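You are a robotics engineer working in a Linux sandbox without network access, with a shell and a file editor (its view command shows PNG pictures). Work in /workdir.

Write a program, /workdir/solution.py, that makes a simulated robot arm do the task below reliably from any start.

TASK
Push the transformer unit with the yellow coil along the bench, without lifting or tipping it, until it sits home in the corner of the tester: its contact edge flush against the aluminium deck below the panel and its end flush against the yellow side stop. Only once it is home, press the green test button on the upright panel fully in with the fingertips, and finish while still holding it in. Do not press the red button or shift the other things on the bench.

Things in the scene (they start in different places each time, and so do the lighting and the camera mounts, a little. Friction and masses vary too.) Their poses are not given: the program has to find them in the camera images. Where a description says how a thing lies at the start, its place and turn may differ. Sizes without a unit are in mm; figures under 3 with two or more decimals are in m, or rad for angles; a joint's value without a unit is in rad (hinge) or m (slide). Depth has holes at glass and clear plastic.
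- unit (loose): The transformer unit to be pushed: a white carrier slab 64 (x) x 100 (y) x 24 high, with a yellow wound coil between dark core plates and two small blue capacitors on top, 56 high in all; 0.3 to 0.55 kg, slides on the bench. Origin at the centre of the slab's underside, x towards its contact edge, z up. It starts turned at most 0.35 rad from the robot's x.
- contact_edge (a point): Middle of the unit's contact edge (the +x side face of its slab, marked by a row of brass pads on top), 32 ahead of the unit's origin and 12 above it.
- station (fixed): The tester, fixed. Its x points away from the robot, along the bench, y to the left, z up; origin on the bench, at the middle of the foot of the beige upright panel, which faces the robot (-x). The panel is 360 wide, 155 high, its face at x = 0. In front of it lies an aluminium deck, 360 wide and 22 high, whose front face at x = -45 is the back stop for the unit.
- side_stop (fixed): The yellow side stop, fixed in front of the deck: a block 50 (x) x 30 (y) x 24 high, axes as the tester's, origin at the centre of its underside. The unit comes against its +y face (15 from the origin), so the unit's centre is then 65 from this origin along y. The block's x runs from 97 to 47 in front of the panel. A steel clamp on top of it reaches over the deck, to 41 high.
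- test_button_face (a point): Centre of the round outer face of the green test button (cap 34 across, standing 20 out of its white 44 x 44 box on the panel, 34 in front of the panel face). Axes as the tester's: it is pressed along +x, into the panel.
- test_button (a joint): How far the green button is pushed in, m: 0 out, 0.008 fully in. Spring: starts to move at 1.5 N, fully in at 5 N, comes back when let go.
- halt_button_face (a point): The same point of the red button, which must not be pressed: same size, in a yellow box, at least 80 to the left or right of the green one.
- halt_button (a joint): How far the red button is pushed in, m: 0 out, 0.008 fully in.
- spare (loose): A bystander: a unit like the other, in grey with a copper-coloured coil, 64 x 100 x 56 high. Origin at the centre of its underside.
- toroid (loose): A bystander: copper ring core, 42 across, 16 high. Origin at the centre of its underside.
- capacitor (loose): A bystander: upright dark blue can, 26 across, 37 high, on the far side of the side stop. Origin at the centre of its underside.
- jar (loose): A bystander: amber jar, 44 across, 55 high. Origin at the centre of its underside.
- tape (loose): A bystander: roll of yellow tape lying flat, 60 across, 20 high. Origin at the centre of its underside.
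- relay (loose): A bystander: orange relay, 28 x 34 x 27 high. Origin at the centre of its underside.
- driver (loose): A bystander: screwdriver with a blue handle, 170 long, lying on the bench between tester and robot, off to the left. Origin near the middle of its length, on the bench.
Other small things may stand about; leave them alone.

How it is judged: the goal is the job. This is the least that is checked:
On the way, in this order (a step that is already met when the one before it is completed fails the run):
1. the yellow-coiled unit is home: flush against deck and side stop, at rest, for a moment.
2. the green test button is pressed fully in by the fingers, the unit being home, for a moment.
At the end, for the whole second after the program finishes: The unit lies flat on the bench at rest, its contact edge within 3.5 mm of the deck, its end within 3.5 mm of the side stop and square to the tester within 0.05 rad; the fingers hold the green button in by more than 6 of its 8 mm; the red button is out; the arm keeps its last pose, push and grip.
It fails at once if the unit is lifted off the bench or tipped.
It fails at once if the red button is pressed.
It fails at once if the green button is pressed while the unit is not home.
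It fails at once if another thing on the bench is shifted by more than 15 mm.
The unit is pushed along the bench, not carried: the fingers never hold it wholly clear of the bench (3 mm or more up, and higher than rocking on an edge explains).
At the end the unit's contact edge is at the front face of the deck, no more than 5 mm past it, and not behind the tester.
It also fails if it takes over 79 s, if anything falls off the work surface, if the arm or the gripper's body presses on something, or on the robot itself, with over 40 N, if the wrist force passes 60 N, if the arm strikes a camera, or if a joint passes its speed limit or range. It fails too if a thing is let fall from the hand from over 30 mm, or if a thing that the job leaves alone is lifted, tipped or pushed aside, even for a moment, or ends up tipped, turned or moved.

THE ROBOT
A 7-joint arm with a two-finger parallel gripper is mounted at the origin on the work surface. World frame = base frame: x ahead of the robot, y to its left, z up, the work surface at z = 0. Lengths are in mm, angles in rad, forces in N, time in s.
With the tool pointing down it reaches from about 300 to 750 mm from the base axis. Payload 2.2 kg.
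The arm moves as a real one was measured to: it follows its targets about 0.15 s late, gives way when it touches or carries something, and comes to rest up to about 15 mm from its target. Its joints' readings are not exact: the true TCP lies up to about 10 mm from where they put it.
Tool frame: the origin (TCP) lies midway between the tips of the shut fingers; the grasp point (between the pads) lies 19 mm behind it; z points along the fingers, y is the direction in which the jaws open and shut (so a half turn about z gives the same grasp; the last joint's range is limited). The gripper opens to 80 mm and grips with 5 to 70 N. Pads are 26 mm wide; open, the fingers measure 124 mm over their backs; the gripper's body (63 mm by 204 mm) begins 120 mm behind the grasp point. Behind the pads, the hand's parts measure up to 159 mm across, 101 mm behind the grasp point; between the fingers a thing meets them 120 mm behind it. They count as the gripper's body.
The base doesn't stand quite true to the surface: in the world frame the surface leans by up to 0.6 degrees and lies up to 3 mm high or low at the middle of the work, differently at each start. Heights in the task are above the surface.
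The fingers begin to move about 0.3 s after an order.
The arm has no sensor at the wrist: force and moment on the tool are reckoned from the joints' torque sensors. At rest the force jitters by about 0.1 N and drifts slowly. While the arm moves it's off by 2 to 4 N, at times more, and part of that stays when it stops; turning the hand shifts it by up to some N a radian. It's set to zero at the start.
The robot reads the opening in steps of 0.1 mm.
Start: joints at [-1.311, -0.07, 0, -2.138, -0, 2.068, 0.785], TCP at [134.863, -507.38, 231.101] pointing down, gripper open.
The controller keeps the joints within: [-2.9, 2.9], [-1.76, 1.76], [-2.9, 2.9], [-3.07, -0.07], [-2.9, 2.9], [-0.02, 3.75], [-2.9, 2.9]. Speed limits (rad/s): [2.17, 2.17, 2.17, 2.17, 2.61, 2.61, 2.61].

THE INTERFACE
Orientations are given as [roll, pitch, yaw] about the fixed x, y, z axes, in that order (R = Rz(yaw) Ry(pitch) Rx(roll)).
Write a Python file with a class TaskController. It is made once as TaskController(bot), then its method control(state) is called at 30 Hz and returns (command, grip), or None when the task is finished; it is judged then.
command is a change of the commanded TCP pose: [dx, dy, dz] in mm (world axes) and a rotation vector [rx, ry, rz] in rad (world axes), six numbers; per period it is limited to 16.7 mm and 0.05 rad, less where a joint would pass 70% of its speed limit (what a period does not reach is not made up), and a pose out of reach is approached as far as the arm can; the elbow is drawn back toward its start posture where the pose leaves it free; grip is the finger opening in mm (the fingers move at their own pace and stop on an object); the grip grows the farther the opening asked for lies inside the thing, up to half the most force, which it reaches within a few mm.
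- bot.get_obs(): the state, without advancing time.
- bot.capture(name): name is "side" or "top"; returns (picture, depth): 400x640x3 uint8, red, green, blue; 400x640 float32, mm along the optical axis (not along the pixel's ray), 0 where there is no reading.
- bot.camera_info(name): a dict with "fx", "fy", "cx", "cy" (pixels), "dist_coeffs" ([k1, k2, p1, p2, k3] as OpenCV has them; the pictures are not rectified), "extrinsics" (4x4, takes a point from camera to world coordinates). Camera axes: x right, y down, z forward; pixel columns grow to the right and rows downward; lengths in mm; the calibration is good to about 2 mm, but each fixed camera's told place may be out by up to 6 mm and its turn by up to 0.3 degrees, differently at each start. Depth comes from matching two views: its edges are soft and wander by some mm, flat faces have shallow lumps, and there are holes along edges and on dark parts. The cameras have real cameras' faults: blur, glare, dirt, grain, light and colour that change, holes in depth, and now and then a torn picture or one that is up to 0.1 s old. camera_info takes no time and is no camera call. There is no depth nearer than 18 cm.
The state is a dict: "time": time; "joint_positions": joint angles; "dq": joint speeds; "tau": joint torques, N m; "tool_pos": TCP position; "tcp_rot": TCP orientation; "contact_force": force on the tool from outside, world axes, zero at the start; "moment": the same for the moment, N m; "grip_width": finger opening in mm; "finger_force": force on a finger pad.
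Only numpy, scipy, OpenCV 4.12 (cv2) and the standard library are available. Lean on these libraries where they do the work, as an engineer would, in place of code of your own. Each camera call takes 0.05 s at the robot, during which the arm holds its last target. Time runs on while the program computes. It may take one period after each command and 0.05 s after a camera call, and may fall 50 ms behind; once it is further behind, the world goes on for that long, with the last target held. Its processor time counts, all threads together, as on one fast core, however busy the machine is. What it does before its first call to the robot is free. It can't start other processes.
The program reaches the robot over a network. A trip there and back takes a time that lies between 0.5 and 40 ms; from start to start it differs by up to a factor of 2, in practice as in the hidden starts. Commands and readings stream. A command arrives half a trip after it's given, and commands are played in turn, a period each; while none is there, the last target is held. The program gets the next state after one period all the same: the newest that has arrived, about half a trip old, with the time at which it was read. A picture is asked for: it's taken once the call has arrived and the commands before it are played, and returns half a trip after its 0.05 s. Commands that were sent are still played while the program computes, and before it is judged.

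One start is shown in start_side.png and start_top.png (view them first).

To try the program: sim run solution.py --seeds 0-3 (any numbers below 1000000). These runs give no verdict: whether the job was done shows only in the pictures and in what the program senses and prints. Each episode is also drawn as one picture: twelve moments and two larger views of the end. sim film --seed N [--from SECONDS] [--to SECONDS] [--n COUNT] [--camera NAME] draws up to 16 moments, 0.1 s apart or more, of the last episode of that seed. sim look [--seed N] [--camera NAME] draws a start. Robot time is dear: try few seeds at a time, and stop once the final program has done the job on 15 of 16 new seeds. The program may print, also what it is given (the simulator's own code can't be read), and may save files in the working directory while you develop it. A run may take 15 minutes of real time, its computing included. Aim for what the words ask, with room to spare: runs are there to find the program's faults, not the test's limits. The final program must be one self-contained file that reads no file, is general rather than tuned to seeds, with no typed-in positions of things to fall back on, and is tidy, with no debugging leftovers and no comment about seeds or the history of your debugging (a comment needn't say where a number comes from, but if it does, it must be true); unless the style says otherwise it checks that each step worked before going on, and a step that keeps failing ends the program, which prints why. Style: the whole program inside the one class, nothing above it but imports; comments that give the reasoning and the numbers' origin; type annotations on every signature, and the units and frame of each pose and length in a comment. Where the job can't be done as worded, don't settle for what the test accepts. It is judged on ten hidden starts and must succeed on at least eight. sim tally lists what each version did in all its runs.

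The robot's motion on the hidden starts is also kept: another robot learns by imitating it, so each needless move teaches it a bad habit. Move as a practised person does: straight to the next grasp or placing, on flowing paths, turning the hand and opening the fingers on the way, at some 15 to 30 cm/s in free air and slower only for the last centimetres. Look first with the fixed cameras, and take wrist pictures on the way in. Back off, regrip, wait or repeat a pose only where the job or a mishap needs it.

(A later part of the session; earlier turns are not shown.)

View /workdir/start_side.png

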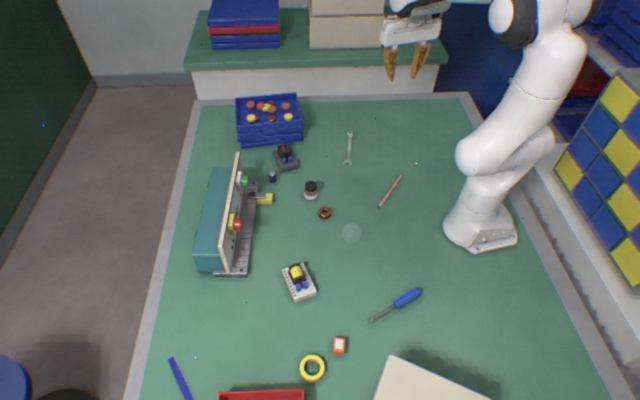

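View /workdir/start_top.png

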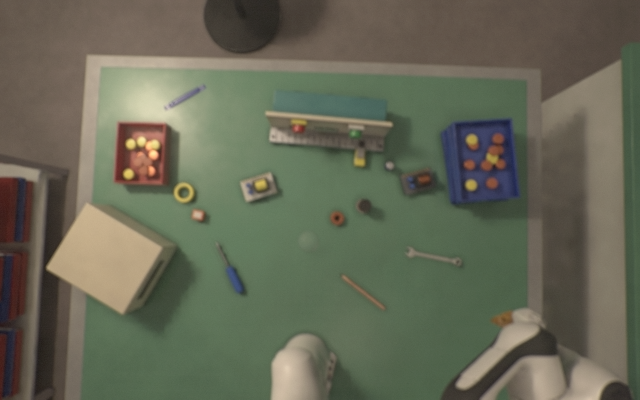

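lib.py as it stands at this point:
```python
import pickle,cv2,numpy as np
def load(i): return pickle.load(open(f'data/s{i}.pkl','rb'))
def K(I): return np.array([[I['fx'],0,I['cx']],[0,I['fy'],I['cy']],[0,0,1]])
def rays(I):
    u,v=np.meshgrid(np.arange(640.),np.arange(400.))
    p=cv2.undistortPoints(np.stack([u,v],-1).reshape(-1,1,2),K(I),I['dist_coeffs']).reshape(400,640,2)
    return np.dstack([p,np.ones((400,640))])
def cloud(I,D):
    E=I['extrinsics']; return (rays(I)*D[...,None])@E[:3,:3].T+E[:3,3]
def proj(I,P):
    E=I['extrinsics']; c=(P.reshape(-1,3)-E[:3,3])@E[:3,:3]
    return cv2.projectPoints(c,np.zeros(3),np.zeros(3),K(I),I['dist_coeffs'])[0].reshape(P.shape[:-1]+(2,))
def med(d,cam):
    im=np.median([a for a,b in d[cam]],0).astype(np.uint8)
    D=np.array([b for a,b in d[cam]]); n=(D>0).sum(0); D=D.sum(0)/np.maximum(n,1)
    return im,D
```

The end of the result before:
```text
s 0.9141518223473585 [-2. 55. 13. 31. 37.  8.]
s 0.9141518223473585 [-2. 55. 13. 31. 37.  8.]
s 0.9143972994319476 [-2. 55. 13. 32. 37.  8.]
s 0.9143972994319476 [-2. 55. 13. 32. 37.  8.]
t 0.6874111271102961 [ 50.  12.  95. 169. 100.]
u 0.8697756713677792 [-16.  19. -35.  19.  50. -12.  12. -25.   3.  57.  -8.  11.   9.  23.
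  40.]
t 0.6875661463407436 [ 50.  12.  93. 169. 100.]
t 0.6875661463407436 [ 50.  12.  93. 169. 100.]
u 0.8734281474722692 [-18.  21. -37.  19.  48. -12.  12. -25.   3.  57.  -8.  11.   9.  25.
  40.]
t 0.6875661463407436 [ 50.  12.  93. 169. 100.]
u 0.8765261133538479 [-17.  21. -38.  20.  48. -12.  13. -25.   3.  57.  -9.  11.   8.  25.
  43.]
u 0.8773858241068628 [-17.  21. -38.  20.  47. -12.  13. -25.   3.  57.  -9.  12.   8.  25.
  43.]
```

```bash
cd /workdir; cat > solution.py <<'E'
import itertools
from collections import deque
from types import SimpleNamespace
from typing import Any, Callable, Generator, Optional, Sequence

import cv2
import numpy as np
from scipy.spatial import ConvexHull
from scipy.spatial.transform import Rotation


class TaskController:
    """Pushes the transformer unit into the tester's corner, then holds the green button in.

    The unit is never gripped. The open fingertips straddle one corner of its slab, one on each
    face; two such contacts with friction make it follow the hand over a wide range of directions
    and turns ("stable pushing", Lynch and Mason). Strokes are planned inside that range and round
    the bystanders. The last centimetre into the corner, and the button, are done by force.

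    Units: mm, rad, N, s. Frames:
      world: the robot's base frame.
      home:  the tester's axes, origin on the bench under the centre of the unit when it is home.
             Everything is in this frame unless a comment says otherwise.
      unit:  origin under the slab's centre, x towards the contact edge.
    A planar pose is (x, y, yaw). A hand pose is (x, y, z, yaw, tilt_x, tilt_y): the TCP, the
    heading of the tool's x axis, and a rotation vector that tilts the tool from straight down.
    A box is (x0, x1, y0, y1, z0, z1).
    """

    class Failure(Exception):
        """The job cannot go on; the message says why."""

    class Mishap(Exception):
        """A stroke went wrong; looking again and replanning may mend it."""

    # ---- Shapes, mm. Outer sizes are the task's; the rest were fitted to camera pictures. ----
    HALF = np.array([32.0, 50.0])  # half the slab, unit frame; also where deck and stop are, home frame
    # Unit frame: slab, brass pads, core, coil, two capacitors. Boxes are listed in drawing order.
    UNIT = [(-32, 32, -50, 50, 0, 24), (23, 29, -42, 42, 24, 24.2), (-19, 19, -37, 19, 24, 47),
            (-13, 13, -25, 3, 47, 56), (-18, -3, 18, 32, 24, 42), (3, 18, 18, 32, 24, 42)]
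    # Tester's frame: deck, housing, panel.
    TESTER = [(-45, 50, -180, 180, 0, 22), (12, 93, -169, 169, 22, 100), (0, 12, -180, 180, 22, 155)]
    # Side stop's frame: the deck behind it, block, clamp, clamp screw.
    STOP = [(27, 72, -60, 60, 0, 22), (-25, 25, -15, 15, 0, 24), (-2, 55, -13, 13, 24, 32),
            (29, 45, -8, 8, 32, 41)]
    PANEL_X = 77.0  # home frame: 32 to the deck's face and 45 of deck
    BUTTON_X = PANEL_X - 34.0  # home frame: the buttons' faces when out

    # ---- Planning ----
    CELL = 2.0  # mm, cell of the obstacle maps
    MAP_ORIGIN = np.array([-400.0, -250.0])  # mm, home frame
    MAP_SHAPE = (340, 440)
    LAYERS = (4.0, 35.0, 80.0, 140.0)  # mm: one obstacle map for what stands above each height
    FINGER_FRICTION = 0.6  # assumed; a cautious value for rubber on plastic
    SUPPORT_RADIUS = 55.0  # mm, friction moment / friction force; 59 if only the slab's corners bear
    TIP_HEIGHT = 7.0  # mm, lowest point of the fingers over the bench; the slab is 24 high
    STANDOFF = 13.0  # mm from each face when the fingers come down: arm and camera errors
    SHORT = 10.0  # mm before deck or stop where force takes over from position, for the same reason
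    REGRIP_COST = 220.0  # a change of stance is worth this many mm of pushing

    # ---- Motion ----
    PERIOD = 1 / 30  # s
    LAG = 0.17  # s from giving a target to reading the arm there, measured
    STIFFNESS = 1.0  # N/mm, measured by pressing on the bench
    GAIN_P, GAIN_I = 0.6, 3.5  # 1, 1/s: take out the 5 mm or so that joint friction leaves
    FREE_SPEED, LANDING_SPEED, TOUCH_SPEED, PUSH_SPEED = 290.0, 80.0, 40.0, 110.0  # mm/s
    ACCELERATION = 650.0  # mm/s^2
    TURN_RADIUS = 240.0  # mm/rad: weighs turning against travel, so 1.2 rad/s at most
    FORWARD = np.array([1.0, -1.0, -1.0])  # the senses of x, y, z that lead into deck, stop and bench

    def __init__(self, bot: Any) -> None:
        self.bot = bot
        self.state: dict = {}
        self.grip = 80.0  # mm
        self.stances = [self._corner_stance(sx, sy, la, lb) for sx in (-1, 1) for sy in (-1, 1)
                        for la, lb in ((58, 46), (68, 36), (44, 42), (70, 22))]
        self.end_stance = self._end_stance()
        self.views = [self._make_view(name) for name in ("top", "side")]
        self.job = self._job()

    def control(self, state: dict) -> Optional[tuple[np.ndarray, float]]:
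        self.state = state
        try:
            command = next(self.job, None)
        except self.Failure as why:
            print(f"Stopped at {state['time']:.1f} s: {why}")
            return None
        return None if command is None else (command, self.grip)

    # ------------------------------------------------------------------ the job

    def _job(self) -> Generator[np.ndarray, None, None]:
        unit = self._survey()
        self._start_servo()
        for _ in range(4):
            if self.state["time"] > 55:  # a further try and the button would not fit into 79 s
                break
            try:
                for stroke in self._plan(unit):
                    yield from self._push(stroke)
                yield from self._go_to_button()
                unit = self._see_unit(np.zeros(3))
                if self._is_home(unit):
                    yield from self._press_button()
                    print(f"Done at {self.state['time']:.1f} s: unit home, green button held in.")
                    return
                print("The unit was not seen home; looking again.")
            except self.Mishap as why:
                print(f"Mishap at {self.state['time']:.1f} s: {why}")
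                unit = None
            if unit is None:
                yield from self._stand_clear()
                unit = self._find_unit()
        raise self.Failure("the unit would not go home, so the button was left alone")

    def _is_home(self, unit: Optional[np.ndarray]) -> bool:
        """The task's 3.5 mm and 0.05 rad, less a little for the error of the measurement."""
        return unit is not None and unit[0] > -2.8 and unit[1] < 3.0 and abs(unit[2]) < 0.04 \
            and np.abs(unit[:2]).max() < 6

    def _push(self, stroke: SimpleNamespace) -> Generator[np.ndarray, None, None]:
        """Fly to the unit, come down beside it, push it along the stroke, and let go."""
        stance = stroke.stance
        path = self._hand_at(stance, stroke.path)
        path[:, 3] += self._half_turns(path)
        landing = path[0].copy()
        landing[:2] += self._turn(stance.back * self.STANDOFF, stroke.path[0, 2])
        approach = self._flight(landing, stance is self.end_stance, path[0])
        speed = np.where(approach[:, 2] > 30, self.FREE_SPEED, self.LANDING_SPEED)
        speed[np.linalg.norm(approach[:, :3] - path[0, :3], axis=1) < 9] = self.TOUCH_SPEED
        self.landed = False
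        if stance is self.end_stance:
            self.grip = 0.0

        def watch() -> None:
            height = self._hand()[2]
            if self.ref[2] > 60:  # the fingers are clear of the unit, so they may change their opening
                self.grip = stance.opening
            if 40 < height and not self.landed:
                self.force_zero += 0.25 * self.force  # in free air all that is felt is sensor error
            self.landed = self.landed or np.linalg.norm(self.ref[:2] - landing[:2]) < 2 and height < 40
            if self.force[2] < -5.5:
                if height > stance.hand[2] + 9:
                    raise self.Mishap("a finger came down on something")
                self.offset[2] = min(self.offset[2] + 0.8, 12.0)  # the bench is higher than thought
            if np.linalg.norm(self.force) > 20:
                raise self.Mishap("the push is blocked")

        # Along the deck only friction presses the unit sideways: a light force is all that is wanted.
        most = (5.0 if stance is self.end_stance else np.inf, np.inf, np.inf)
        yield from self._follow(np.vstack([approach, path[1:]]),
                                np.r_[speed, np.full(len(path) - 1, self.PUSH_SPEED)],
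                                watch, self.TOUCH_SPEED if stroke.seat else 0.0, most)
        for reach, force in stroke.seat:
            yield from self._bear(reach, force)
        if stroke.seat:
            # Deck and stop tell where the hand truly is, along each axis that a finger bore on.
            felt = np.array([stance is not self.end_stance, stroke.homing])
            self._rebase(np.where(felt, self._hand()[:2] - stance.hand[:2], 0.0))
        yield from self._ease_off(self._turn(stance.back, stroke.path[-1, 2]))

    def _go_to_button(self) -> Generator[np.ndarray, None, None]:
        """Rise from the unit to just before the green button, shutting the fingers on the way."""
        goal = self._button_pose()
        goal[0] -= 24
        rise = self.ref.copy()
        rise[:3] += (-18, 6, 85)

        def watch() -> None:
            if self.ref[2] > 30:  # the fingers start 0.3 s later, above the 56 mm of the unit
                self.grip = 0.0
            self._check_free()

        path = self._rounded([self.ref, rise, goal], [(45, 60)])
        yield from self._follow(path, np.full(len(path), self.FREE_SPEED), watch)

    def _button_pose(self) -> np.ndarray:
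        """Hand pose at which the tips of the shut fingers just touch the middle of the green cap."""
        # The fingers point forwards and down. Leaning straight towards the robot's base keeps the
        # wrist from swinging round, as it is nearly straight in this posture.
        tilt = 0.55
        face = np.array([self.BUTTON_X, *self.button])
        away = face - self._apply(self.home_from_world, np.zeros(3))
        heading = np.arctan2(away[1], away[0])
        along = np.array([np.cos(heading), np.sin(heading)])
        # The tips form a 26 mm edge; it is its upper corner that touches.
        tcp = face - 13 * np.r_[np.cos(tilt) * along, np.sin(tilt)]
        pose = np.r_[tcp, heading, tilt * along[1], -tilt * along[0]]
        pose[3] += self._half_turns(pose[None])
        return pose

    def _press_button(self) -> Generator[np.ndarray, None, None]:
        """Press with twice the 5 N that bottom the button, and check the depth reached."""
        touch = self._button_pose()
        for _ in range(45):
            if self.state["grip_width"] < 12:
                break
            yield self._servo(self.ref)
        else:
            raise self.Failure("the fingers do not shut")
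        near = touch.copy()
        near[0] -= 5

        def watch() -> None:
            if self._hand()[0] < touch[0] - 12:
                self.force_zero += 0.25 * self.force
            self._check_free()

        try:
            yield from self._follow(np.linspace(self.ref, near, 12), np.full(12, 70.0), watch, self.TOUCH_SPEED)
            yield from self._bear((32, 0), (11, np.inf), settle=0.4)
        except self.Mishap as why:
            raise self.Failure(f"the green button was missed: {why}")
        # Fully in is 8 mm; fingers that had missed the cap would stop on its box at 20 mm.
        depth = self._hand()[0] - touch[0]
        if not 2 < depth < 16:
            raise self.Failure(f"the fingers stopped {depth:.0f} mm past the button's face instead of 8")

    def _stand_clear(self) -> Generator[np.ndarray, None, None]:
        """After a mishap: unload the fingers, rise, and get out of the cameras' way."""
        self._rebase(np.zeros(2))
        load = self.force[:2]
        if np.linalg.norm(load) > 5:
            yield from self._ease_off(-load / np.abs(load).max())
        up = self.ref.copy()
        up[2] = max(up[2], 200)
        aside = up.copy()
        aside[:2] = (-170, -170)
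        aside[3:] = (0, 0, 0)
        aside[3] += self._half_turns(aside[None])
        path = self._rounded([self.ref, up, aside], [(30, 60)])
        yield from self._follow(path, np.full(len(path), self.FREE_SPEED), lambda: None)
        for _ in range(6):  # the arm's lag
            yield self._servo(self.ref)

    def _check_free(self) -> None:
        if np.linalg.norm(self.force) > 20:
            raise self.Mishap("the hand ran into something")

    # ------------------------------------------------------------------ motion

    def _start_servo(self) -> None:
        self.offset = np.zeros(3)  # mm: the hand's place by its joints, less its true place
        self.trim = np.zeros(6)  # integral term: mm and rotation vector
        self.force = np.zeros(3)  # N, what the hand exerts, smoothed
        self.force_zero = np.zeros(3)  # N, the sensor's error
        self.sent = (np.array(self.state["tool_pos"]), Rotation.from_euler("xyz", self.state["tcp_rot"]))  # world
        x_axis = self.home_from_world[:3, :3] @ self.sent[1].as_matrix()[:, 0]
        self.ref = np.r_[self._hand(), np.arctan2(x_axis[1], x_axis[0]), 0, 0]  # hand pose now wanted
        self.history = deque([(self.state["time"], self.ref)], maxlen=20)

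    def _hand(self) -> np.ndarray:
        """Where the TCP is, mm."""
        return self._apply(self.home_from_world, np.array(self.state["tool_pos"])) - self.offset

    @staticmethod
    def _attitude(pose: np.ndarray) -> Rotation:
        return Rotation.from_rotvec([pose[4], pose[5], 0]) * Rotation.from_euler("xz", [np.pi, pose[3]])

    def _servo(self, ref: np.ndarray, reach: Sequence[float] = (0, 0, 0),
               most: Sequence[float] = (np.inf,) * 3) -> np.ndarray:
        """One period's command towards hand pose `ref`.

        The hand seeks `reach` mm beyond ref, and bears with `most` N at most, both counted per
        axis in the FORWARD sense.
        """
        now = self.state["time"]
        axes = Rotation.from_matrix(self.home_from_world[:3, :3])
        self.force += 0.5 * (-axes.apply(self.state["contact_force"]) - self.force_zero - self.force)
        self.ref = ref
        self.history.append((now, ref))
        times, refs = (np.array(column) for column in zip(*self.history))
        due = np.array([np.interp(now - self.LAG, times, column) for column in refs.T])
        ahead = (due[:3] - self._hand()) * self.FORWARD + reach
        ahead = np.minimum(ahead, (most - self.force * self.FORWARD) / self.STIFFNESS)
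        attitude = axes * Rotation.from_euler("xyz", self.state["tcp_rot"])
        error = np.r_[np.clip(ahead, -12, 12) * self.FORWARD, (self._attitude(due) * attitude.inv()).as_rotvec()]
        limit = np.repeat([60.0, 0.12], 3)
        self.trim = np.clip(self.trim + self.GAIN_I * self.PERIOD * error, -limit, limit)
        correction = self.trim + self.GAIN_P * error
        position = self._apply(self.world_from_home, ref[:3] + self.offset + correction[:3])
        rotation = axes.inv() * Rotation.from_rotvec(correction[3:]) * self._attitude(ref)
        move, turn = position - self.sent[0], (rotation * self.sent[1].inv()).as_rotvec()
        # The robot drops whatever exceeds 16.7 mm or 0.05 rad; stay below that and keep count.
        share = 1 / max(1.0, np.linalg.norm(move) / 16.0, np.linalg.norm(turn) / 0.049)
        self.sent = (self.sent[0] + share * move, Rotation.from_rotvec(share * turn) * self.sent[1])
        return share * np.r_[move, turn]

    def _rebase(self, learnt: np.ndarray) -> None:
        """Add `learnt` (x, y, mm) to the hand's known error and restart ref at the hand, without a jolt."""
        self.offset[:2] += learnt
        ref = np.r_[self._hand()[:2], self.ref[2:]]
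        self.trim[:2] += self.ref[:2] - ref[:2] - learnt
        self.ref = ref
        self.history = deque([(self.state["time"], ref)], maxlen=20)

    def _follow(self, path: np.ndarray, speed: np.ndarray, watch: Callable[[], None], end_speed: float = 0.0,
                most: Sequence[float] = (np.inf,) * 3) -> Generator[np.ndarray, None, None]:
        """Run along closely spaced hand poses, as fast as `speed` (mm/s each) and ACCELERATION allow."""
        steps = np.diff(path, axis=0) * np.repeat([1.0, self.TURN_RADIUS], 3)
        lengths = np.maximum(np.linalg.norm(steps, axis=1), 1e-6)
        bends = np.linalg.norm(np.diff(steps / lengths[:, None], axis=0), axis=1)
        radii = (lengths[1:] + lengths[:-1]) / 2 / np.maximum(bends, 1e-6)
        v = np.minimum(speed, np.r_[0, np.maximum(np.sqrt(self.ACCELERATION * radii), 30), end_speed])
        for i in range(len(lengths)):
            v[i + 1] = min(v[i + 1], np.sqrt(v[i] ** 2 + 2 * self.ACCELERATION * lengths[i]))
        for i in reversed(range(len(lengths))):
            v[i] = min(v[i], np.sqrt(v[i + 1] ** 2 + 2 * self.ACCELERATION * lengths[i]))
        times = np.r_[0, np.cumsum(2 * lengths / np.maximum(v[1:] + v[:-1], 1.0))]
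        for t in np.arange(self.PERIOD, times[-1] + self.PERIOD, self.PERIOD):
            yield self._servo(np.array([np.interp(t, times, column) for column in path.T]), most=most)
            watch()

    def _bear(self, reach: Sequence[float], force: Sequence[float],
              settle: float = 0.15) -> Generator[np.ndarray, None, None]:
        """Feel forwards (+x, -y) by up to `reach` mm until the hand has stood for `settle` s bearing `force` N."""
        trail: deque = deque(maxlen=round(settle / self.PERIOD) + 1)
        wanted = np.where(np.array(reach) > 0, force, -np.inf)
        for _ in range(150):
            yield self._servo(self.ref, (*reach, 0), (*force, np.inf))
            if np.all(self.force[:2] * self.FORWARD[:2] > wanted - 2):
                trail.append(self._hand()[:2])
                if len(trail) == trail.maxlen and np.linalg.norm(trail[-1] - trail[0]) < 0.5:
                    return
            else:
                trail.clear()
        raise self.Mishap("no firm stop was felt where one should be")

    def _ease_off(self, back: np.ndarray) -> Generator[np.ndarray, None, None]:
        """Draw back level until the fingers are off the unit: rising under load could lift its edge."""
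        start = self._hand()[:2]
        for i in range(30):
            # The spring of the arm unwinds first; the hand itself moves only after that.
            self._rebase(np.zeros(2))
            self.trim[:2] += back * min(0.8 * (i + 1), 2.4)
            yield self._servo(self.ref)
            if np.all((self._hand()[:2] - start) * back >= 1.5 * np.abs(back) * (np.abs(back) > 0.4) - 0.5):
                break
        self._rebase(np.zeros(2))

    def _flight(self, landing: np.ndarray, low: bool, touch: np.ndarray) -> np.ndarray:
        """Hand poses from here over the bystanders, down to `landing` and on to `touch`."""
        # 95 mm clears the tallest bystander (56); beside the tester the way leads over its panel (155).
        beside = landing[0] > -10 and landing[1] > self.deck_end
        cruise = 200.0 if beside else 80.0 if low else 95.0
        points, blends = [self.ref], []
        above = np.r_[landing[:2], cruise, landing[3:]]
        if self.ref[2] < cruise - 10:
            points.append(np.r_[self.ref[:2], cruise, self.ref[3:]])
            blends.append((35, 60))
        else:
            # A straight line across the bench would pass too near the robot's base: bow it outwards.
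            base = self._apply(self.home_from_world, np.zeros(3))[:2]
            middle = (self.ref + above) / 2
            radius = np.linalg.norm(middle[:2] - base)
            middle[:2] = base + (middle[:2] - base) * max(1.0, 410 / radius)
            points.append(middle)
            blends.append((400, 400))
        return self._rounded([*points, above, landing, touch], [*blends, (130, 35 if low else 55), (8, 8)])

    @staticmethod
    def _rounded(points: list[np.ndarray], blends: list[tuple[float, float]]) -> np.ndarray:
        """A line through hand poses, its corners rounded from and to the given distances (mm)."""
        u = np.linspace(0, 1, 24, endpoint=False)[:, None]
        pieces, last = [], points[0]
        for i, lengths in enumerate(blends, 1):
            corner = points[i]
            enter, leave = (corner + (other - corner) * min(0.62 if i == 1 and other is points[0] else 0.48,
                                                           length / max(np.linalg.norm((other - corner)[:3]), 1e-6))
                            for other, length in zip((points[i - 1], points[i + 1]), lengths))
            pieces += [last + (enter - last) * u, (1 - u) ** 2 * enter + 2 * u * (1 - u) * corner + u ** 2 * leave]
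            last = leave
        return np.vstack([*pieces, np.linspace(last, points[-1], 24)])

    def _half_turns(self, path: np.ndarray) -> float:
        """The multiple of pi to add to the path's yaw: least turning that suits the last joint's range."""
        def last_joint(poses: np.ndarray) -> np.ndarray:
            # With the tool down it is the start value plus the arm's bearing less the tool's yaw.
            place = self._apply(self.world_from_home, poses[:, :3])
            return 0.785 + np.arctan2(place[:, 1], place[:, 0]) - poses[:, 3] - self.tester_yaw

        def cost(turn: float) -> float:
            # 2.45 of the joint's 2.9 rad: the tool's tilt takes up to 0.4 more.
            excess = max(0.0, np.abs(last_joint(path) - turn).max() - 2.45)
            return abs(path[0, 3] + turn - self.ref[3]) + 100 * excess

        return min(np.pi * np.arange(-2, 3), key=cost)

    # ------------------------------------------------------------------ stances and planning

    def _corner_stance(self, sx: int, sy: int, along_side: float, along_end: float) -> SimpleNamespace:
        """Open fingers astride the slab's corner (sx, sy), touching the given distances (mm) from it."""
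        contacts = np.array([[32, 50 - along_side], [32 - along_end, 50]]) * [sx, sy]  # unit frame
        normals = np.array([[-sx, 0], [0, -sy]])
        opening = float(np.hypot(along_side, along_end))
        ahead = -np.array([sx * along_side, sy * along_end]) / opening
        # Leaning back a little makes the very tips touch, and keeps the hand off the buttons.
        tilt = 0.15
        hand = np.r_[contacts.mean(0) - 13 * np.cos(tilt) * ahead, self.TIP_HEIGHT + 13 * np.sin(tilt),
                     np.arctan2(ahead[1], ahead[0]), tilt * ahead[1], -tilt * ahead[0]]
        # The wrenches the two contacts can exert span a cone; the unit follows the hand while its
        # motion (vx, vy, SUPPORT_RADIUS * turn) lies inside it.
        edges = []
        for point, normal in zip(contacts, normals):
            for side in (-1, 1):
                f = normal + side * self.FINGER_FRICTION * normal[::-1]
                edges.append([*f, (point[0] * f[1] - point[1] * f[0]) / self.SUPPORT_RADIUS])
        facets = ConvexHull([[0, 0, 0], *edges]).equations
        return SimpleNamespace(hand=hand, opening=opening, back=np.array([sx, sy], float),
                               cone=-facets[np.abs(facets[:, 3]) < 1e-9, :3], hull=self._hull(hand, opening))

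    def _end_stance(self) -> SimpleNamespace:
        """Shut fingers behind the slab's +y end, within its width, for sliding it along the deck."""
        # 8 mm off centre, away from the deck, so that the push turns the leading end onto the deck.
        hand = np.array([-8.0, 53.0, self.TIP_HEIGHT + 1, 0.0, -0.35, 0.0])  # unit frame
        return SimpleNamespace(hand=hand, opening=0.0, back=np.array([0.0, 1.0]), hull=self._hull(hand, 0.0))

    def _hull(self, hand: np.ndarray, opening: float) -> list[np.ndarray]:
        """Outline points (x, y, unit frame) of fingers and hand, one set for each of LAYERS."""
        jaw = opening / 2
        # (distance behind the TCP, half width, places along the jaws' axis): the fingers are wedges.
        sections = [(12, 13, (jaw, jaw + 7)), (50, 13, (jaw, jaw + 17)), (118, 15, (jaw + 20, jaw + 40)),
                    (140, 32, (0, 50, 102))]
        return [(self._attitude(hand).apply([(x, side * y, -up) for x in (-half, 0, half) for side in (-1, 1)
                                             for y in places]) + hand[:3])[:, :2] for up, half, places in sections]

    def _hand_at(self, stance: SimpleNamespace, poses: np.ndarray) -> np.ndarray:
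        """The hand's poses that go with the unit's planar poses."""
        hand, yaw = stance.hand, poses[:, 2]
        return np.c_[poses[:, :2] + self._turn(hand[:2], yaw), np.full(len(poses), hand[2]), hand[3] + yaw,
                     self._turn(hand[4:], yaw)]

    def _plan(self, unit: np.ndarray) -> list[SimpleNamespace]:
        """The cheapest strokes that bring the unit home from planar pose `unit`."""
        if self._clearance(self.loose_map, self._outline(), np.zeros((1, 3)))[0] < -3:
            raise self.Failure("a bystander lies in the unit's home place; the job can't be done without shifting it")
        cost, strokes = self._plan_docking(unit)
        direct = np.linalg.norm(unit[:2])
        if cost > direct + self.REGRIP_COST + 60:
            # First push the unit to a place from which the corner can be reached.
            vias = np.array(list(itertools.product(np.arange(-230, -30, 25), np.arange(40, 420, 25),
                                                   (0, unit[2] / 2, unit[2]))))
            vias = vias[np.linalg.norm(vias[:, :2] - unit[:2], axis=1) > 20]
            paths = self._paths(unit, vias, (0.0, -0.2, 0.2), (1.0,))
            costs = np.array([self._stroke_costs(stance, paths) for stance in self.stances])
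            first = costs.min(0) + self.REGRIP_COST
            hope = first + np.linalg.norm(paths[:, -1, :2], axis=1) + 40 * np.abs(paths[:, -1, 2])
            tried = set()
            for i in np.argsort(hope):
                if hope[i] >= cost or len(tried) == 40:
                    break
                if tuple(paths[i, -1, :2].round()) not in tried:
                    tried.add(tuple(paths[i, -1, :2].round()))
                    rest, more = self._plan_docking(paths[i, -1])
                    if first[i] + rest < cost:
                        cost = first[i] + rest
                        strokes = [SimpleNamespace(stance=self.stances[costs[:, i].argmin()], path=paths[i],
                                                   seat=[], homing=False), *more]
        if not np.isfinite(cost):
            raise self.Failure("no way to push the unit home without touching a bystander")
        self.cost = cost
        return strokes

    def _plan_docking(self, unit: np.ndarray) -> tuple[float, list[SimpleNamespace]]:
        """Cost and strokes from `unit`: straight into the corner, or to the deck and then along it."""
        goals = [(-self.SHORT, y, 0) for y in (self.SHORT + 4, 25, 60, 85, 110, 135)]
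        paths = self._paths(unit, np.array(goals), (0, -0.1, 0.1, -0.22, 0.22, -0.36, 0.36), (0.6, 0.8, 1.0))
        if unit[0] > -self.SHORT - 6 and abs(unit[2]) < 0.2 and -6 < unit[1] < self.deck_end - 50:
            paths = np.tile(unit, (1, paths.shape[1], 1))  # it is at the deck already
        ends = paths[:, -1, 1]
        into_corner = ends < 40
        extra = np.abs(ends) * 1.5
        for y in np.unique(ends[~into_corner]):
            lane = self._lane(y)
            blocked = self._clearance(self.loose_map, self._outline(), lane * [0, 1, 0]).min() < -3
            extra[ends == y] = np.inf if blocked else y + self.REGRIP_COST + self._risk(
                self._hand_clearance(self.end_stance, lane + [0, self.STANDOFF, 0]).min())
        best: tuple[float, list[SimpleNamespace]] = (np.inf, [])
        for stance in self.stances:
            if tuple(stance.back) != (-1, 1):  # only from this corner do the fingers push towards both stops
                continue
            seated = self._hand_clearance(stance, np.c_[0 * ends, ends * ~into_corner, 0 * ends])
            costs = self._stroke_costs(stance, paths) + extra + self._risk(seated + 5)
            i = int(costs.argmin())
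            if costs[i] >= best[0]:
                continue
            # (reach mm, force N) along +x and -y. A stop's friction holds the unit back while it is
            # pressed on hard, so each stop has its turn at the greater force.
            if into_corner[i]:
                seat = [((30, ends[i] + 20), (6, 11)), ((30, ends[i] + 20), (11, 6))]
                strokes = [SimpleNamespace(stance=stance, path=paths[i], seat=seat, homing=True)]
            else:
                strokes = [SimpleNamespace(stance=stance, path=paths[i], seat=[((30, 0), (10, 5))], homing=False),
                           SimpleNamespace(stance=self.end_stance, path=self._lane(ends[i]),
                                           seat=[((0, 32), (5, 11))], homing=True)]
            best = (costs[i], strokes)
        return best

    def _lane(self, y: float) -> np.ndarray:
        """Planar poses for sliding along the deck from `y` (mm), drifting into it to keep the unit flush."""
        u = np.linspace(0, 1, 20)
        return np.c_[6 * u, y + (self.SHORT - y) * u, 0 * u]

    @staticmethod
    def _paths(start: np.ndarray, goals: np.ndarray, bows: Sequence[float], turned: Sequence[float]) -> np.ndarray:
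        """Parabolas of planar poses to each goal, [path, sample, pose].

        `bows` bend them sideways by a share of their length; the turn is over by the share `turned`.
        """
        u = np.linspace(0, 1, 20)[:, None]
        change = (goals - start)[:, None, :]
        left = change[..., [1, 0]] * [-1, 1]
        return np.concatenate([start + np.concatenate([change[..., :2] * u + left * bow * 2 * u * (1 - u),
                                                       change[..., 2:] * np.minimum(u / share, 1)], axis=-1)
                               for bow in bows for share in turned])

    def _stroke_costs(self, stance: SimpleNamespace, paths: np.ndarray) -> np.ndarray:
        """Each path's length (mm), plus what it risks in slipping or in touching things."""
        steps = np.diff(paths, axis=1)
        lengths = np.linalg.norm(steps[..., :2], axis=-1).sum(1)
        twists = np.concatenate([self._turn(steps[..., :2], -paths[:, 1:, 2] + steps[..., 2] / 2),
                                 steps[..., 2:] * self.SUPPORT_RADIUS], axis=-1)
        twists /= np.linalg.norm(twists, axis=-1, keepdims=True) + 1e-9
        margin = np.where(lengths > 0, (twists @ stance.cone.T).min((1, 2)), 1.0)  # rad inside the cone
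        costs = np.full(len(paths), np.inf)
        start = paths[0, 0]
        landing = start + np.r_[self._turn(stance.back * self.STANDOFF, start[2]), 0]
        landing_risk = self._risk(self._hand_clearance(stance, landing[None])[0])
        keep = np.flatnonzero(margin > 0)
        if not len(keep) or not np.isfinite(landing_risk):
            return costs
        paths = paths[keep]
        outline = self._outline()
        room = self._clearance(self.unit_map, outline, paths)
        # Where the unit starts close to something, it is enough that it moves away.
        room += np.maximum(0, 20 - room[:, :1]) * np.linspace(1, -2, paths.shape[1]).clip(0)
        room[lengths[keep] == 0] = 20
        corners = paths[..., None, :2] + self._turn(outline[::7], paths[..., 2:])
        in_deck = ((corners[..., 0] > self.HALF[0] + 1) & (corners[..., 1] < self.deck_end))[:, 3:].any((1, 2))
        costs[keep] = (lengths[keep] + landing_risk + self._risk(room.min(1))
                       + self._risk(self._hand_clearance(stance, paths).min(1))
                       + 250 * np.exp(-margin[keep] / 0.07) + np.where(in_deck & (lengths[keep] > 0), np.inf, 0))
        return costs

    @staticmethod
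    def _risk(clearance: Any) -> np.ndarray:
        """Cost (mm of pushing) of passing something at this clearance (mm); the arm errs by some 5 mm."""
        return np.where(clearance > 1, 900 * np.exp(-np.maximum(clearance, 0) / 5.5), np.inf)

    def _outline(self) -> np.ndarray:
        """28 points round the slab, every 7th a corner (unit frame, mm)."""
        corners = self.HALF * [[1, 1], [-1, 1], [-1, -1], [1, -1], [1, 1]]
        return np.vstack([np.linspace(a, b, 7, endpoint=False) for a, b in zip(corners, corners[1:])])

    def _hand_clearance(self, stance: SimpleNamespace, poses: np.ndarray) -> np.ndarray:
        return np.min([self._clearance(layer, points, poses) for layer, points in zip(self.maps, stance.hull)], axis=0)

    def _clearance(self, distances: np.ndarray, points: np.ndarray, poses: np.ndarray) -> np.ndarray:
        """Least distance (mm) from `points` (unit frame) to an obstacle, for each planar pose of the unit."""
        i, j = self._cells(poses[..., None, :2] + self._turn(points, poses[..., 2:]))
        return distances[i, j].min(-1)

    def _cells(self, places: np.ndarray) -> tuple[np.ndarray, np.ndarray]:
        cells = ((places - self.MAP_ORIGIN) / self.CELL + 0.5).astype(np.int32)
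        return cells[..., 0].clip(0, self.MAP_SHAPE[0] - 1), cells[..., 1].clip(0, self.MAP_SHAPE[1] - 1)

    # ------------------------------------------------------------------ seeing

    def _make_view(self, name: str) -> SimpleNamespace:
        info = self.bot.camera_info(name)
        matrix = np.array([[info["fx"], 0, info["cx"]], [0, info["fy"], info["cy"]], [0, 0, 1]])
        distortion = np.array(info["dist_coeffs"], float)
        x, y = cv2.initInverseRectificationMap(matrix, distortion, None, np.eye(3), (640, 400), cv2.CV_32FC1)
        # pose: camera to world at first; _survey makes it camera to home.
        return SimpleNamespace(name=name, matrix=matrix, distortion=distortion, pose=np.array(info["extrinsics"]),
                               rays=np.dstack([x, y, np.ones_like(x)]))

    def _shoot(self, view: SimpleNamespace, count: int) -> None:
        """Take pictures; the median of three removes a torn one and some of the noise."""
        for name, frames in zip(("picture", "depth"), zip(*(self.bot.capture(view.name) for _ in range(count)))):
            middle = frames[0]
            if count == 3:
                a, b, c = frames
                middle = np.maximum(np.minimum(a, b), np.minimum(np.maximum(a, b), c))
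            setattr(view, name, middle.astype(np.float32))

    def _cloud(self, view: SimpleNamespace) -> np.ndarray:
        """Each pixel's point (mm) in the frame of view.pose; a hole gives the camera's own place."""
        return cv2.transform(view.rays * view.depth[..., None], view.pose[:3])

    def _project(self, view: SimpleNamespace, points: np.ndarray) -> np.ndarray:
        local = self._apply(np.linalg.inv(view.pose), points.reshape(-1, 3))
        pixels, _ = cv2.projectPoints(local, np.zeros(3), np.zeros(3), view.matrix, view.distortion)
        return pixels.reshape(*points.shape[:-1], 2)

    def _survey(self) -> np.ndarray:
        """Find bench, tester, stop, button and bystanders; return the unit's planar pose.

        Each camera is tied to the home frame through what it sees itself, so the errors of the
        mounts drop out of all distances on the bench.
        """
        top = self.views[0]
        for view in self.views:
            self._shoot(view, 3)
        planes = np.array([self._level(view) for view in self.views])
        rough = self._rough_tester(top)
        testers = np.array([self._refer(view, self.TESTER, rough, "the tester") for view in self.views])
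        x, y, z = cv2.split(self._cloud(top))
        block = (np.abs(x + 80) < 18) & (np.abs(y) < 185) & (z > 14) & (z < 36) & self._yellow(top.picture)
        if block.sum() < 8:
            raise self.Failure("the side stop was not found")
        homes = []
        for view, tester in zip(self.views, testers):
            stop, quality, _ = self._fit(view, self.STOP, (-72, np.median(y[block]), 0),
                                         (-25, 20, -15, 15, 0, 24), turns=False)
            if quality < 0.5:
                raise self.Failure(f"the side stop is not clear in the {view.name} picture")
            # The deck's long edge and the small block both tell x; take the mean of the two.
            home = np.array([(stop[0] + 72) / 2 - self.PANEL_X, stop[1] + 65, 0])
            view.pose = np.linalg.inv(self._matrix(home)) @ view.pose
            homes.append([*(tester[:2] + self._turn(home[:2], tester[2])), tester[2], home[1]])
        *home, shift = np.mean(homes, axis=0)
        self.deck_end = 180 - shift  # mm, y of the tester's left end
        self.tester_yaw = home[2]  # world
        # The bench is within 3 mm of z = 0, and a camera only within 6: believe them by half.
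        self.world_from_home = self._bench_matrix(planes.mean(0) * [0.9, 0.9, 0.5]) @ self._matrix(home)
        self.home_from_world = np.linalg.inv(self.world_from_home)
        self.button = self._find_button()  # mm, (y, z) of the green cap's axis
        unit = self._locate_unit()
        self._map_obstacles(unit)
        return unit

    def _level(self, view: SimpleNamespace) -> np.ndarray:
        """Fit the bench (slope x, slope y, height mm; world) and make it the view's z = 0."""
        points = self._cloud(view)[::3, ::3].reshape(-1, 3).astype(float)
        points = points[(np.abs(points - [525, 0, 0]) < [275, 400, 25]).all(1)]
        if len(points) < 500:
            raise self.Failure(f"the {view.name} camera does not see the bench")
        terms = np.c_[points[:, :2] - [550, 0], np.ones(len(points))]
        plane = np.array([0, 0, np.median(points[:, 2])])
        for band in (10, 6, 5):
            near = np.abs(terms @ plane - points[:, 2]) < band
            plane = np.linalg.lstsq(terms[near], points[near, 2], rcond=None)[0]
        view.pose = np.linalg.inv(self._bench_matrix(plane)) @ view.pose
        return plane

    @staticmethod
    def _bench_matrix(plane: np.ndarray) -> np.ndarray:
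        matrix = np.eye(4)
        matrix[:3, :3] = Rotation.from_rotvec([plane[1], -plane[0], 0]).as_matrix()
        matrix[:3, 3] = [550, 0, plane[2]] - matrix[:3, :3] @ [550, 0, 0]
        return matrix

    def _rough_tester(self, view: SimpleNamespace) -> np.ndarray:
        """The tester's planar pose (levelled world), from the only thin 360 mm ridge about 155 mm high."""
        points = self._cloud(view)
        ridge = (np.abs(points[..., 2] - 152) < 22) & (points[..., 0] > 300)
        count, labels = cv2.connectedComponents(cv2.morphologyEx(ridge.astype(np.uint8), cv2.MORPH_CLOSE,
                                                                 np.ones((5, 5))))
        points, labels = points[ridge][:, :2], labels[ridge]
        best, least = None, 60.0
        for label in range(1, count):
            part = points[labels == label]
            if len(part) < 150:
                continue
            dx, dy = cv2.fitLine(part, cv2.DIST_HUBER, 0, 0.01, 0.01).ravel()[:2]
            yaw = np.arctan2(-dx * np.sign(dy), abs(dy))
            local = self._turn(part, -yaw)
            low, high = np.percentile(local, [1, 99], axis=0)
            misfit = abs(high[1] - low[1] - 350) + max(0, high[0] - low[0] - 50)
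            if misfit < least:
                centre = np.array([np.median(local[:, 0]), (low[1] + high[1]) / 2])
                best, least = np.r_[self._turn(centre, yaw), yaw], misfit
        if best is None:
            raise self.Failure("the tester was not found")
        return best

    def _refer(self, view: SimpleNamespace, boxes: list, rough: np.ndarray, name: str) -> np.ndarray:
        """Fit a fixed thing and make its frame the view's; return its planar pose in the former frame."""
        pose, quality, _ = self._fit(view, boxes, rough, (-45, 93, -180, 180, 0, 155), rounds=10)
        if quality < 0.25:
            raise self.Failure(f"{name} is not clear in the {view.name} picture")
        view.pose = np.linalg.inv(self._matrix(pose)) @ view.pose
        return pose

    @staticmethod
    def _yellow(picture: np.ndarray) -> np.ndarray:
        """Yellow under any of the lights: not the green bench, not copper or orange."""
        r, g, b = cv2.split(picture)
        return (np.minimum(r, g) - b > 0.15 * (np.maximum(r, g) + 20)) & (r > 0.85 * g) & (g > 0.7 * r)

    def _find_button(self) -> np.ndarray:
        """(y, z) of the green cap, mm: where the two cameras' lines of sight to it meet."""
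        normal, right = np.zeros((3, 3)), np.zeros(3)
        for view in self.views:
            x, y, z = cv2.split(self._cloud(view))
            r, g, b = cv2.split(view.picture)
            green = (g - np.maximum(r, b)) / (g + 20)
            zone = (np.abs(x - self.BUTTON_X - 8) < 22) & (np.abs(y - self.deck_end + 180) < 180) & (np.abs(z - 105) < 50)
            green = cv2.GaussianBlur(green * zone, (0, 0), 1.5)
            _, peak, _, (column, row) = cv2.minMaxLoc(green)
            if peak < 0.08:
                raise self.Failure(f"the green button was not found in the {view.name} picture")
            _, labels = cv2.connectedComponents((green > peak / 2).astype(np.uint8))
            ray = view.pose[:3, :3] @ view.rays[labels == labels[row, column]].mean(0)
            across = np.eye(3) - np.outer(ray, ray) / (ray @ ray)
            normal += across
            right += across @ view.pose[:3, 3]
        centre = np.linalg.solve(normal, right)
        if abs(centre[0] - self.BUTTON_X - 10) > 12:  # the cap's middle is 10 mm behind its face
            raise self.Failure("the cameras disagree about the green button")
        return centre[1:]

    def _find_unit(self) -> np.ndarray:
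        for view in self.views:
            self._shoot(view, 3)
        return self._locate_unit()

    def _locate_unit(self) -> np.ndarray:
        """The unit's planar pose, from the yellow coil 56 mm up that has the right heights round it."""
        top = self.views[0]
        points = self._cloud(top)
        coil = (np.abs(points[..., 2] - 53) < 14) & (np.abs(points[..., :2] - [-80, 150]) < [320, 400]).all(-1)
        count, labels, stats, centres = cv2.connectedComponentsWithStats((coil & self._yellow(top.picture)).astype(np.uint8))
        best, least = None, 9.0  # mm of mean height error; the unit gives about 5
        for label in range(1, count):
            if stats[label, cv2.CC_STAT_AREA] < 20:
                continue
            centre = points[labels == label].mean(0)[:2]
            column, row = centres[label].astype(int)
            near = points[max(row - 30, 0):row + 30, max(column - 30, 0):column + 30].reshape(-1, 3)
            near = near[(np.linalg.norm(near[:, :2] - centre, axis=1) < 70) & (near[:, 2] < 80)]
            for yaw in np.arange(-1.5, 1.55, 0.1):
                origin = centre + self._turn(np.array([0, 10]), yaw)  # the coil sits off the slab's centre
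                x, y = self._turn(near[:, :2] - origin, -yaw).T
                height = np.zeros(len(near))
                for x0, x1, y0, y1, _, z1 in self.UNIT:
                    height[(x > x0) & (x < x1) & (y > y0) & (y < y1)] = z1
                height[(near[:, 0] > self.HALF[0]) & (near[:, 1] < self.deck_end)] = 22  # the deck
                misfit = np.minimum(np.abs(height - near[:, 2]), 20).mean()
                if misfit < least:
                    best, least = np.r_[origin, yaw], misfit
        unit = None if best is None else self._fit_unit(best)
        if unit is None:
            raise self.Failure("the unit with the yellow coil was not found")
        return unit

    def _see_unit(self, expected: np.ndarray) -> Optional[np.ndarray]:
        """The unit's planar pose if it is near `expected` and not hidden by the arm, else None."""
        for _ in range(2):  # a single picture may be torn
            for view in self.views:
                self._shoot(view, 1)
            unit = self._fit_unit(expected)
            if self._is_home(unit):
                break
        return unit

    def _fit_unit(self, rough: np.ndarray) -> Optional[np.ndarray]:
        """Both cameras' fits of the unit, weighted by what each can tell."""
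        information, weighted = np.zeros((3, 3)), np.zeros(3)
        for view in self.views:
            pose, quality, weight = self._fit(view, self.UNIT, rough, (-32, 32, -50, 50, 0, 50),
                                              backdrop=self._fixtures(), ceiling=68)
            self.fits = getattr(self, "fits", []) + [(view.name, pose.round(3), round(float(quality), 2), np.diag(np.linalg.inv(weight + 1e-9 * np.eye(3))) ** .5)]
            if quality > 0.6:
                information += weight
                weighted += weight @ pose
        return np.linalg.solve(information, weighted) if information.any() else None

    def _fixtures(self) -> np.ndarray:
        """Boxes of the deck and the side stop."""
        deck = np.add(self.TESTER[0], np.repeat([self.PANEL_X, self.deck_end - 180, 0], 2))
        return np.vstack([deck, np.add(self.STOP[1:], np.repeat([5, -65, 0], 2))])

    def _fit(self, view: SimpleNamespace, boxes: Sequence, rough: Sequence[float], region: Sequence[float],
             backdrop: Sequence = (), turns: bool = True, ceiling: float = np.inf,
             rounds: int = 8) -> tuple[np.ndarray, float, np.ndarray]:
        """Refine a planar pose by drawing the boxes and matching the drawing to the picture.

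        Only pixels round the box `region` count, and none on things higher than `ceiling` (mm).
        Each face's colour is solved for, so the lighting does not matter. Returns the pose, the
        share of the picture's variance explained, and the pose's information matrix.
        """
        pose = np.array(rough, float)
        size = np.hypot(region[1] - region[0], region[3] - region[2]) / 2
        steps = np.diag([1.5, 1.5, 1.5 / size])[:3 if turns else 2]  # about half a pixel each
        faces = 1 + 5 * (len(backdrop) + len(boxes))
        hidden = np.zeros(view.depth.shape, np.uint8)
        if np.isfinite(ceiling):
            height = view.depth * (view.rays @ view.pose[2, :3].astype(np.float32)) + view.pose[2, 3]
            hidden = cv2.dilate(((height > ceiling) & (view.depth > 0)).astype(np.uint8), np.ones((7, 7)))
        for _ in range(rounds):
            outline = self._project(view, self._apply(self._matrix(pose), self._corners([region])[0]))
            low = np.maximum(outline.min(0).astype(int) - 7, 0)
            high = np.minimum(outline.max(0).astype(int) + 8, [640, 400])
            (width, rows), window = high - low, np.s_[low[1]:high[1], low[0]:high[0]]
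            if min(width, rows) < 10:
                return pose, 0.0, np.zeros((3, 3))
            mask = np.zeros((rows, width), np.uint8)
            cv2.fillConvexPoly(mask, cv2.convexHull(np.round(outline - low).astype(np.int32)), 1)
            whole = cv2.dilate(mask, np.ones((9, 9))) > 0
            mask = whole & (hidden[window] == 0)
            if mask.sum() < 0.35 * whole.sum():
                return pose, 0.0, np.zeros((3, 3))
            seen = view.picture[window][mask]

            def draw(at: np.ndarray) -> np.ndarray:
                return self._draw(view, [(backdrop, np.zeros(3)), (boxes, at)], low, high)

            def paint(labels: np.ndarray) -> np.ndarray:
                small = cv2.resize(colours[labels], (width, rows), interpolation=cv2.INTER_AREA)
                return cv2.GaussianBlur(small, (0, 0), 1.1)[mask]

            labels = draw(pose)
            pixel = np.arange(4 * rows)[:, None] // 4 * width + np.arange(4 * width) // 4
            cover = np.bincount((pixel * faces + labels).ravel(), minlength=rows * width * faces) / 16
            cover = cv2.GaussianBlur(cover.astype(np.float32).reshape(rows, width, faces), (0, 0), 1.1)[mask]
            colours = np.linalg.solve(cover.T @ cover + 0.05 * np.eye(faces),
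                                      cover.T @ seen + 0.05 * seen.mean(0)).astype(np.float32)
            # A shadow only scales the bench's colour, so differences along that colour count little.
            bench = colours[0] / np.linalg.norm(colours[0])
            metric = np.eye(3) - 0.65 * np.outer(bench, bench)
            residual = (seen - paint(labels)) @ metric
            slopes = np.stack([(paint(draw(pose + s)) - paint(draw(pose - s))) @ metric / 2 for s in steps], -1)
            error = np.linalg.norm(residual, axis=1)
            scale = np.median(error) + 0.1
            robust = (slopes / (1 + (error / (3 * scale)) ** 2)[:, None, None]).reshape(-1, len(steps))
            normal = robust.T @ slopes.reshape(-1, len(steps)) + 1e-3 * np.eye(len(steps))
            change = np.linalg.solve(normal, robust.T @ residual.ravel())
            pose += np.clip(1.3 * change, -3, 3) @ steps
            if np.abs(change).max() < 0.08:
                break
        quality = 1 - (error ** 2).sum() / (((seen - seen.mean(0)) @ metric) ** 2).sum()
        per_step = np.linalg.pinv(steps)
        return pose, quality, per_step @ normal @ per_step.T / scale ** 2

    def _draw(self, view: SimpleNamespace, things: list[tuple[Sequence, np.ndarray]], low: np.ndarray,
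              high: np.ndarray) -> np.ndarray:
        """Face numbers (0: bench) of (boxes, planar pose) pairs between two pixels, at 4 x 4 samples a pixel."""
        labels = np.zeros(4 * (high - low)[::-1], np.uint8)
        faces = ((0, -1, [0, 1, 3, 2]), (0, 1, [4, 6, 7, 5]), (1, -1, [0, 4, 5, 1]), (1, 1, [2, 3, 7, 6]),
                 (2, 1, [1, 5, 7, 3]))  # (axis, sense of the normal, corners)
        label = 0
        for boxes, pose in things:
            if not len(boxes):
                continue
            corners, matrix = self._corners(boxes), self._matrix(pose)
            eye = self._apply(np.linalg.inv(matrix), view.pose[:3, 3])
            pixels = self._project(view, self._apply(matrix, corners))
            pixels = np.round(((pixels - low + 0.5) * 4 - 0.5) * 16).astype(np.int32)
            for box, outline in zip(corners, pixels):
                for axis, sense, face in faces:
                    label += 1
                    if sense * (eye[axis] - box[face[0], axis]) > 0:
                        cv2.fillConvexPoly(labels, outline[face], label, cv2.LINE_8, 4)
        return labels

    def _map_obstacles(self, unit: np.ndarray) -> None:
        """Distance maps (mm) of everything on the bench but the unit, from the top camera."""
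        top = self.views[0]
        points = self._cloud(top)
        holes = top.depth == 0
        # Depth is lumpy by some 2 mm, so a low thing counts only if its colour is not the bench's too.
        chroma = cv2.GaussianBlur(top.picture, (0, 0), 0.8) + 10
        chroma = (255 * chroma / chroma.sum(-1, keepdims=True)).astype(np.uint8)
        foreign = cv2.absdiff(chroma, cv2.medianBlur(chroma, 61)).max(-1) > 9
        solid = ~holes & ((points[..., 2] > 11) | (points[..., 2] > 4.5) & foreign)
        # Clear things leave wide holes in the depth; they are taken as 30 mm high.
        glass = cv2.morphologyEx(holes.astype(np.uint8), cv2.MORPH_OPEN, np.ones((5, 5))) > 0
        rays = top.rays[glass] @ top.pose[:3, :3].T
        points[glass] = top.pose[:3, 3] + rays * (5 - top.pose[2, 3]) / rays[:, 2:]
        points[glass, 2] = 30
        points = points[cv2.morphologyEx((solid | glass).astype(np.uint8), cv2.MORPH_OPEN, np.ones((2, 2)),
                                         anchor=(-1, -1)) > 0 if False else solid | glass]
        # The unit and the tester are left out, with their blurred edges; the tester is drawn in exactly.
        on_unit = (np.abs(self._turn(points[:, :2] - unit[:2], -unit[2])) < self.HALF + 11).all(1)
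        on_tester = (np.abs(points[:, :2] - [100, self.deck_end - 180]) < [79, 196]).all(1)
        on_stop = (np.abs(points[:, :2] - [5, -65]) < [34, 26]).all(1)
        points = points[~(on_unit | on_tester | on_stop)]
        heights = np.zeros(self.MAP_SHAPE, np.float32)
        np.maximum.at(heights, self._cells(points[:, :2]), points[:, 2])
        heights = cv2.morphologyEx(heights, cv2.MORPH_CLOSE, np.ones((3, 3)))
        heights = cv2.morphologyEx(heights, cv2.MORPH_OPEN, np.ones((3, 3)))

        def with_boxes(boxes: Sequence) -> np.ndarray:
            drawn = heights.copy()
            for x0, x1, y0, y1, _, z1 in boxes:
                (i0, i1), (j0, j1) = self._cells(np.array([[x0, y0], [x1, y1]]))
                drawn[i0:i1 + 1, j0:j1 + 1] = np.maximum(drawn[i0:i1 + 1, j0:j1 + 1], z1)
            return drawn

        def distances(blocked: np.ndarray) -> np.ndarray:
            outside, inside = (cv2.distanceTransform(side.astype(np.uint8), cv2.DIST_L2, 5)
                               for side in (~blocked, blocked))
            return self.CELL * (np.minimum(outside, 100) - inside)

        stop = self._fixtures()[1:]
        buttons = (-34, 0, -150, 150, 0, min(self.button[1] + 22, 139))  # tester's frame: wherever they are
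        tester = np.add([*self.TESTER, buttons], np.repeat([self.PANEL_X, self.deck_end - 180, 0], 2))
        everything = with_boxes([*stop, *tester])
        self.maps = [distances(everything > layer) for layer in self.LAYERS]  # for the hand
        self.loose_map = distances(heights > self.LAYERS[0])
        # The unit may graze the deck's face, but must not catch on the tester's end or the stop's front.
        end = (self.HALF[0], self.PANEL_X + 95, self.deck_end - 4, self.deck_end, 0, 22)
        self.unit_map = distances(with_boxes([*stop, end]) > self.LAYERS[0])

    # ------------------------------------------------------------------ geometry

    @staticmethod
    def _turn(points: np.ndarray, angle: Any) -> np.ndarray:
        """Points (..., 2) turned about z by `angle`, which broadcasts."""
        c, s = np.cos(angle), np.sin(angle)
        return np.stack([c * points[..., 0] - s * points[..., 1], s * points[..., 0] + c * points[..., 1]], axis=-1)

    @staticmethod
    def _matrix(pose: Sequence[float]) -> np.ndarray:
        """The 4 x 4 matrix of a planar pose."""
        c, s = np.cos(pose[2]), np.sin(pose[2])
        return np.array([[c, -s, 0, pose[0]], [s, c, 0, pose[1]], [0, 0, 1, 0], [0, 0, 0, 1]])

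    @staticmethod
    def _apply(matrix: np.ndarray, points: np.ndarray) -> np.ndarray:
        return points @ matrix[:3, :3].T + matrix[:3, 3]

    @staticmethod
    def _corners(boxes: Sequence) -> np.ndarray:
        """[box, corner, xyz]; corner 4i + 2j + k lies at (x_i, y_j, z_k)."""
        return np.array(boxes, float).reshape(-1, 3, 2)[:, np.arange(3), list(itertools.product((0, 1), repeat=3))]
E
python3 - <<'E'
s=open('/workdir/solution.py').read()
a=s.index("        points = points[cv2.morphologyEx((solid"); b=s.index("        # The unit and the tester are left")
open('/workdir/solution.py','w').write(s[:a]+"        points = points[solid | glass]\n"+s[b:])
E
cat > off.py <<'E'
import sys,time,numpy as np,cv2
from lib import load
from solution import TaskController as TC
np.set_printoptions(precision=2,suppress=True,linewidth=220)
class Bot:
    def __init__(s,d): s.d=d; s.n=0
    def camera_info(s,c): return s.d[c+'_info']
    def capture(s,c): s.n+=1; return s.d[c][s.n%len(s.d[c])]
def drawplan(c,u,strokes,label):
    im=np.zeros((*c.MAP_SHAPE,3),np.uint8)+255; im[c.maps[0]<=0]=150; im[c.maps[2]<=0]=70; im[c.loose_map<=0]=(0,0,200)
    px=lambda P:((P-c.MAP_ORIGIN)/c.CELL)[...,::-1].round().astype(np.int32)
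    o=c._outline()[::7]
    cv2.polylines(im,[px(u[:2]+c._turn(o,u[2]))],True,(0,160,0),2)
    for k,s in enumerate(strokes):
        col=[(255,0,0),(200,0,200),(0,140,255)][k]
        for p in s.path[[0,6,13,19]]:
            cv2.polylines(im,[px(p[:2]+c._turn(o,p[2]))],True,col,1)
            for q in px(p[:2]+c._turn(s.stance.hull[0],p[2])): cv2.circle(im,tuple(int(v) for v in q),1,(0,0,0),-1)
    im=im[::-1,::-1][20:310,60:400].copy(); cv2.putText(im,label,(3,14),0,.5,(0,0,0),1); return im
if __name__=='__main__':
  T=[]
  for i in range(32):
    d=load(i); t=time.time(); c=TC(Bot(d)); c.state=d['st']; t0=time.time(); u=c._survey(); t1=time.time()
    try: st=c._plan(u); cost=c.cost
    except c.Failure as e: print(e); st=[]; cost=0
    print(i,'%.2f %.2f %.2f'%(t0-t,t1-t0,time.time()-t1),u,'btn',c.button-[c.deck_end-180,0],'d',c.fits[1][1]-c.fits[0][1],[f[2] for f in c.fits],'cost %.0f'%(cost-np.hypot(*u[:2])),[(tuple(int(v) for v in s.stance.back),round(s.stance.opening),s.path[-1]) for s in st])
    T.append(drawplan(c,u,st,str(i)))
  T+=[T[0]*0]*4
  cv2.imwrite('plan.png',np.vstack([np.hstack(T[i:i+6]) for i in range(0,36,6)]))
E
OMP_NUM_THREADS=1 python3 off.py
```

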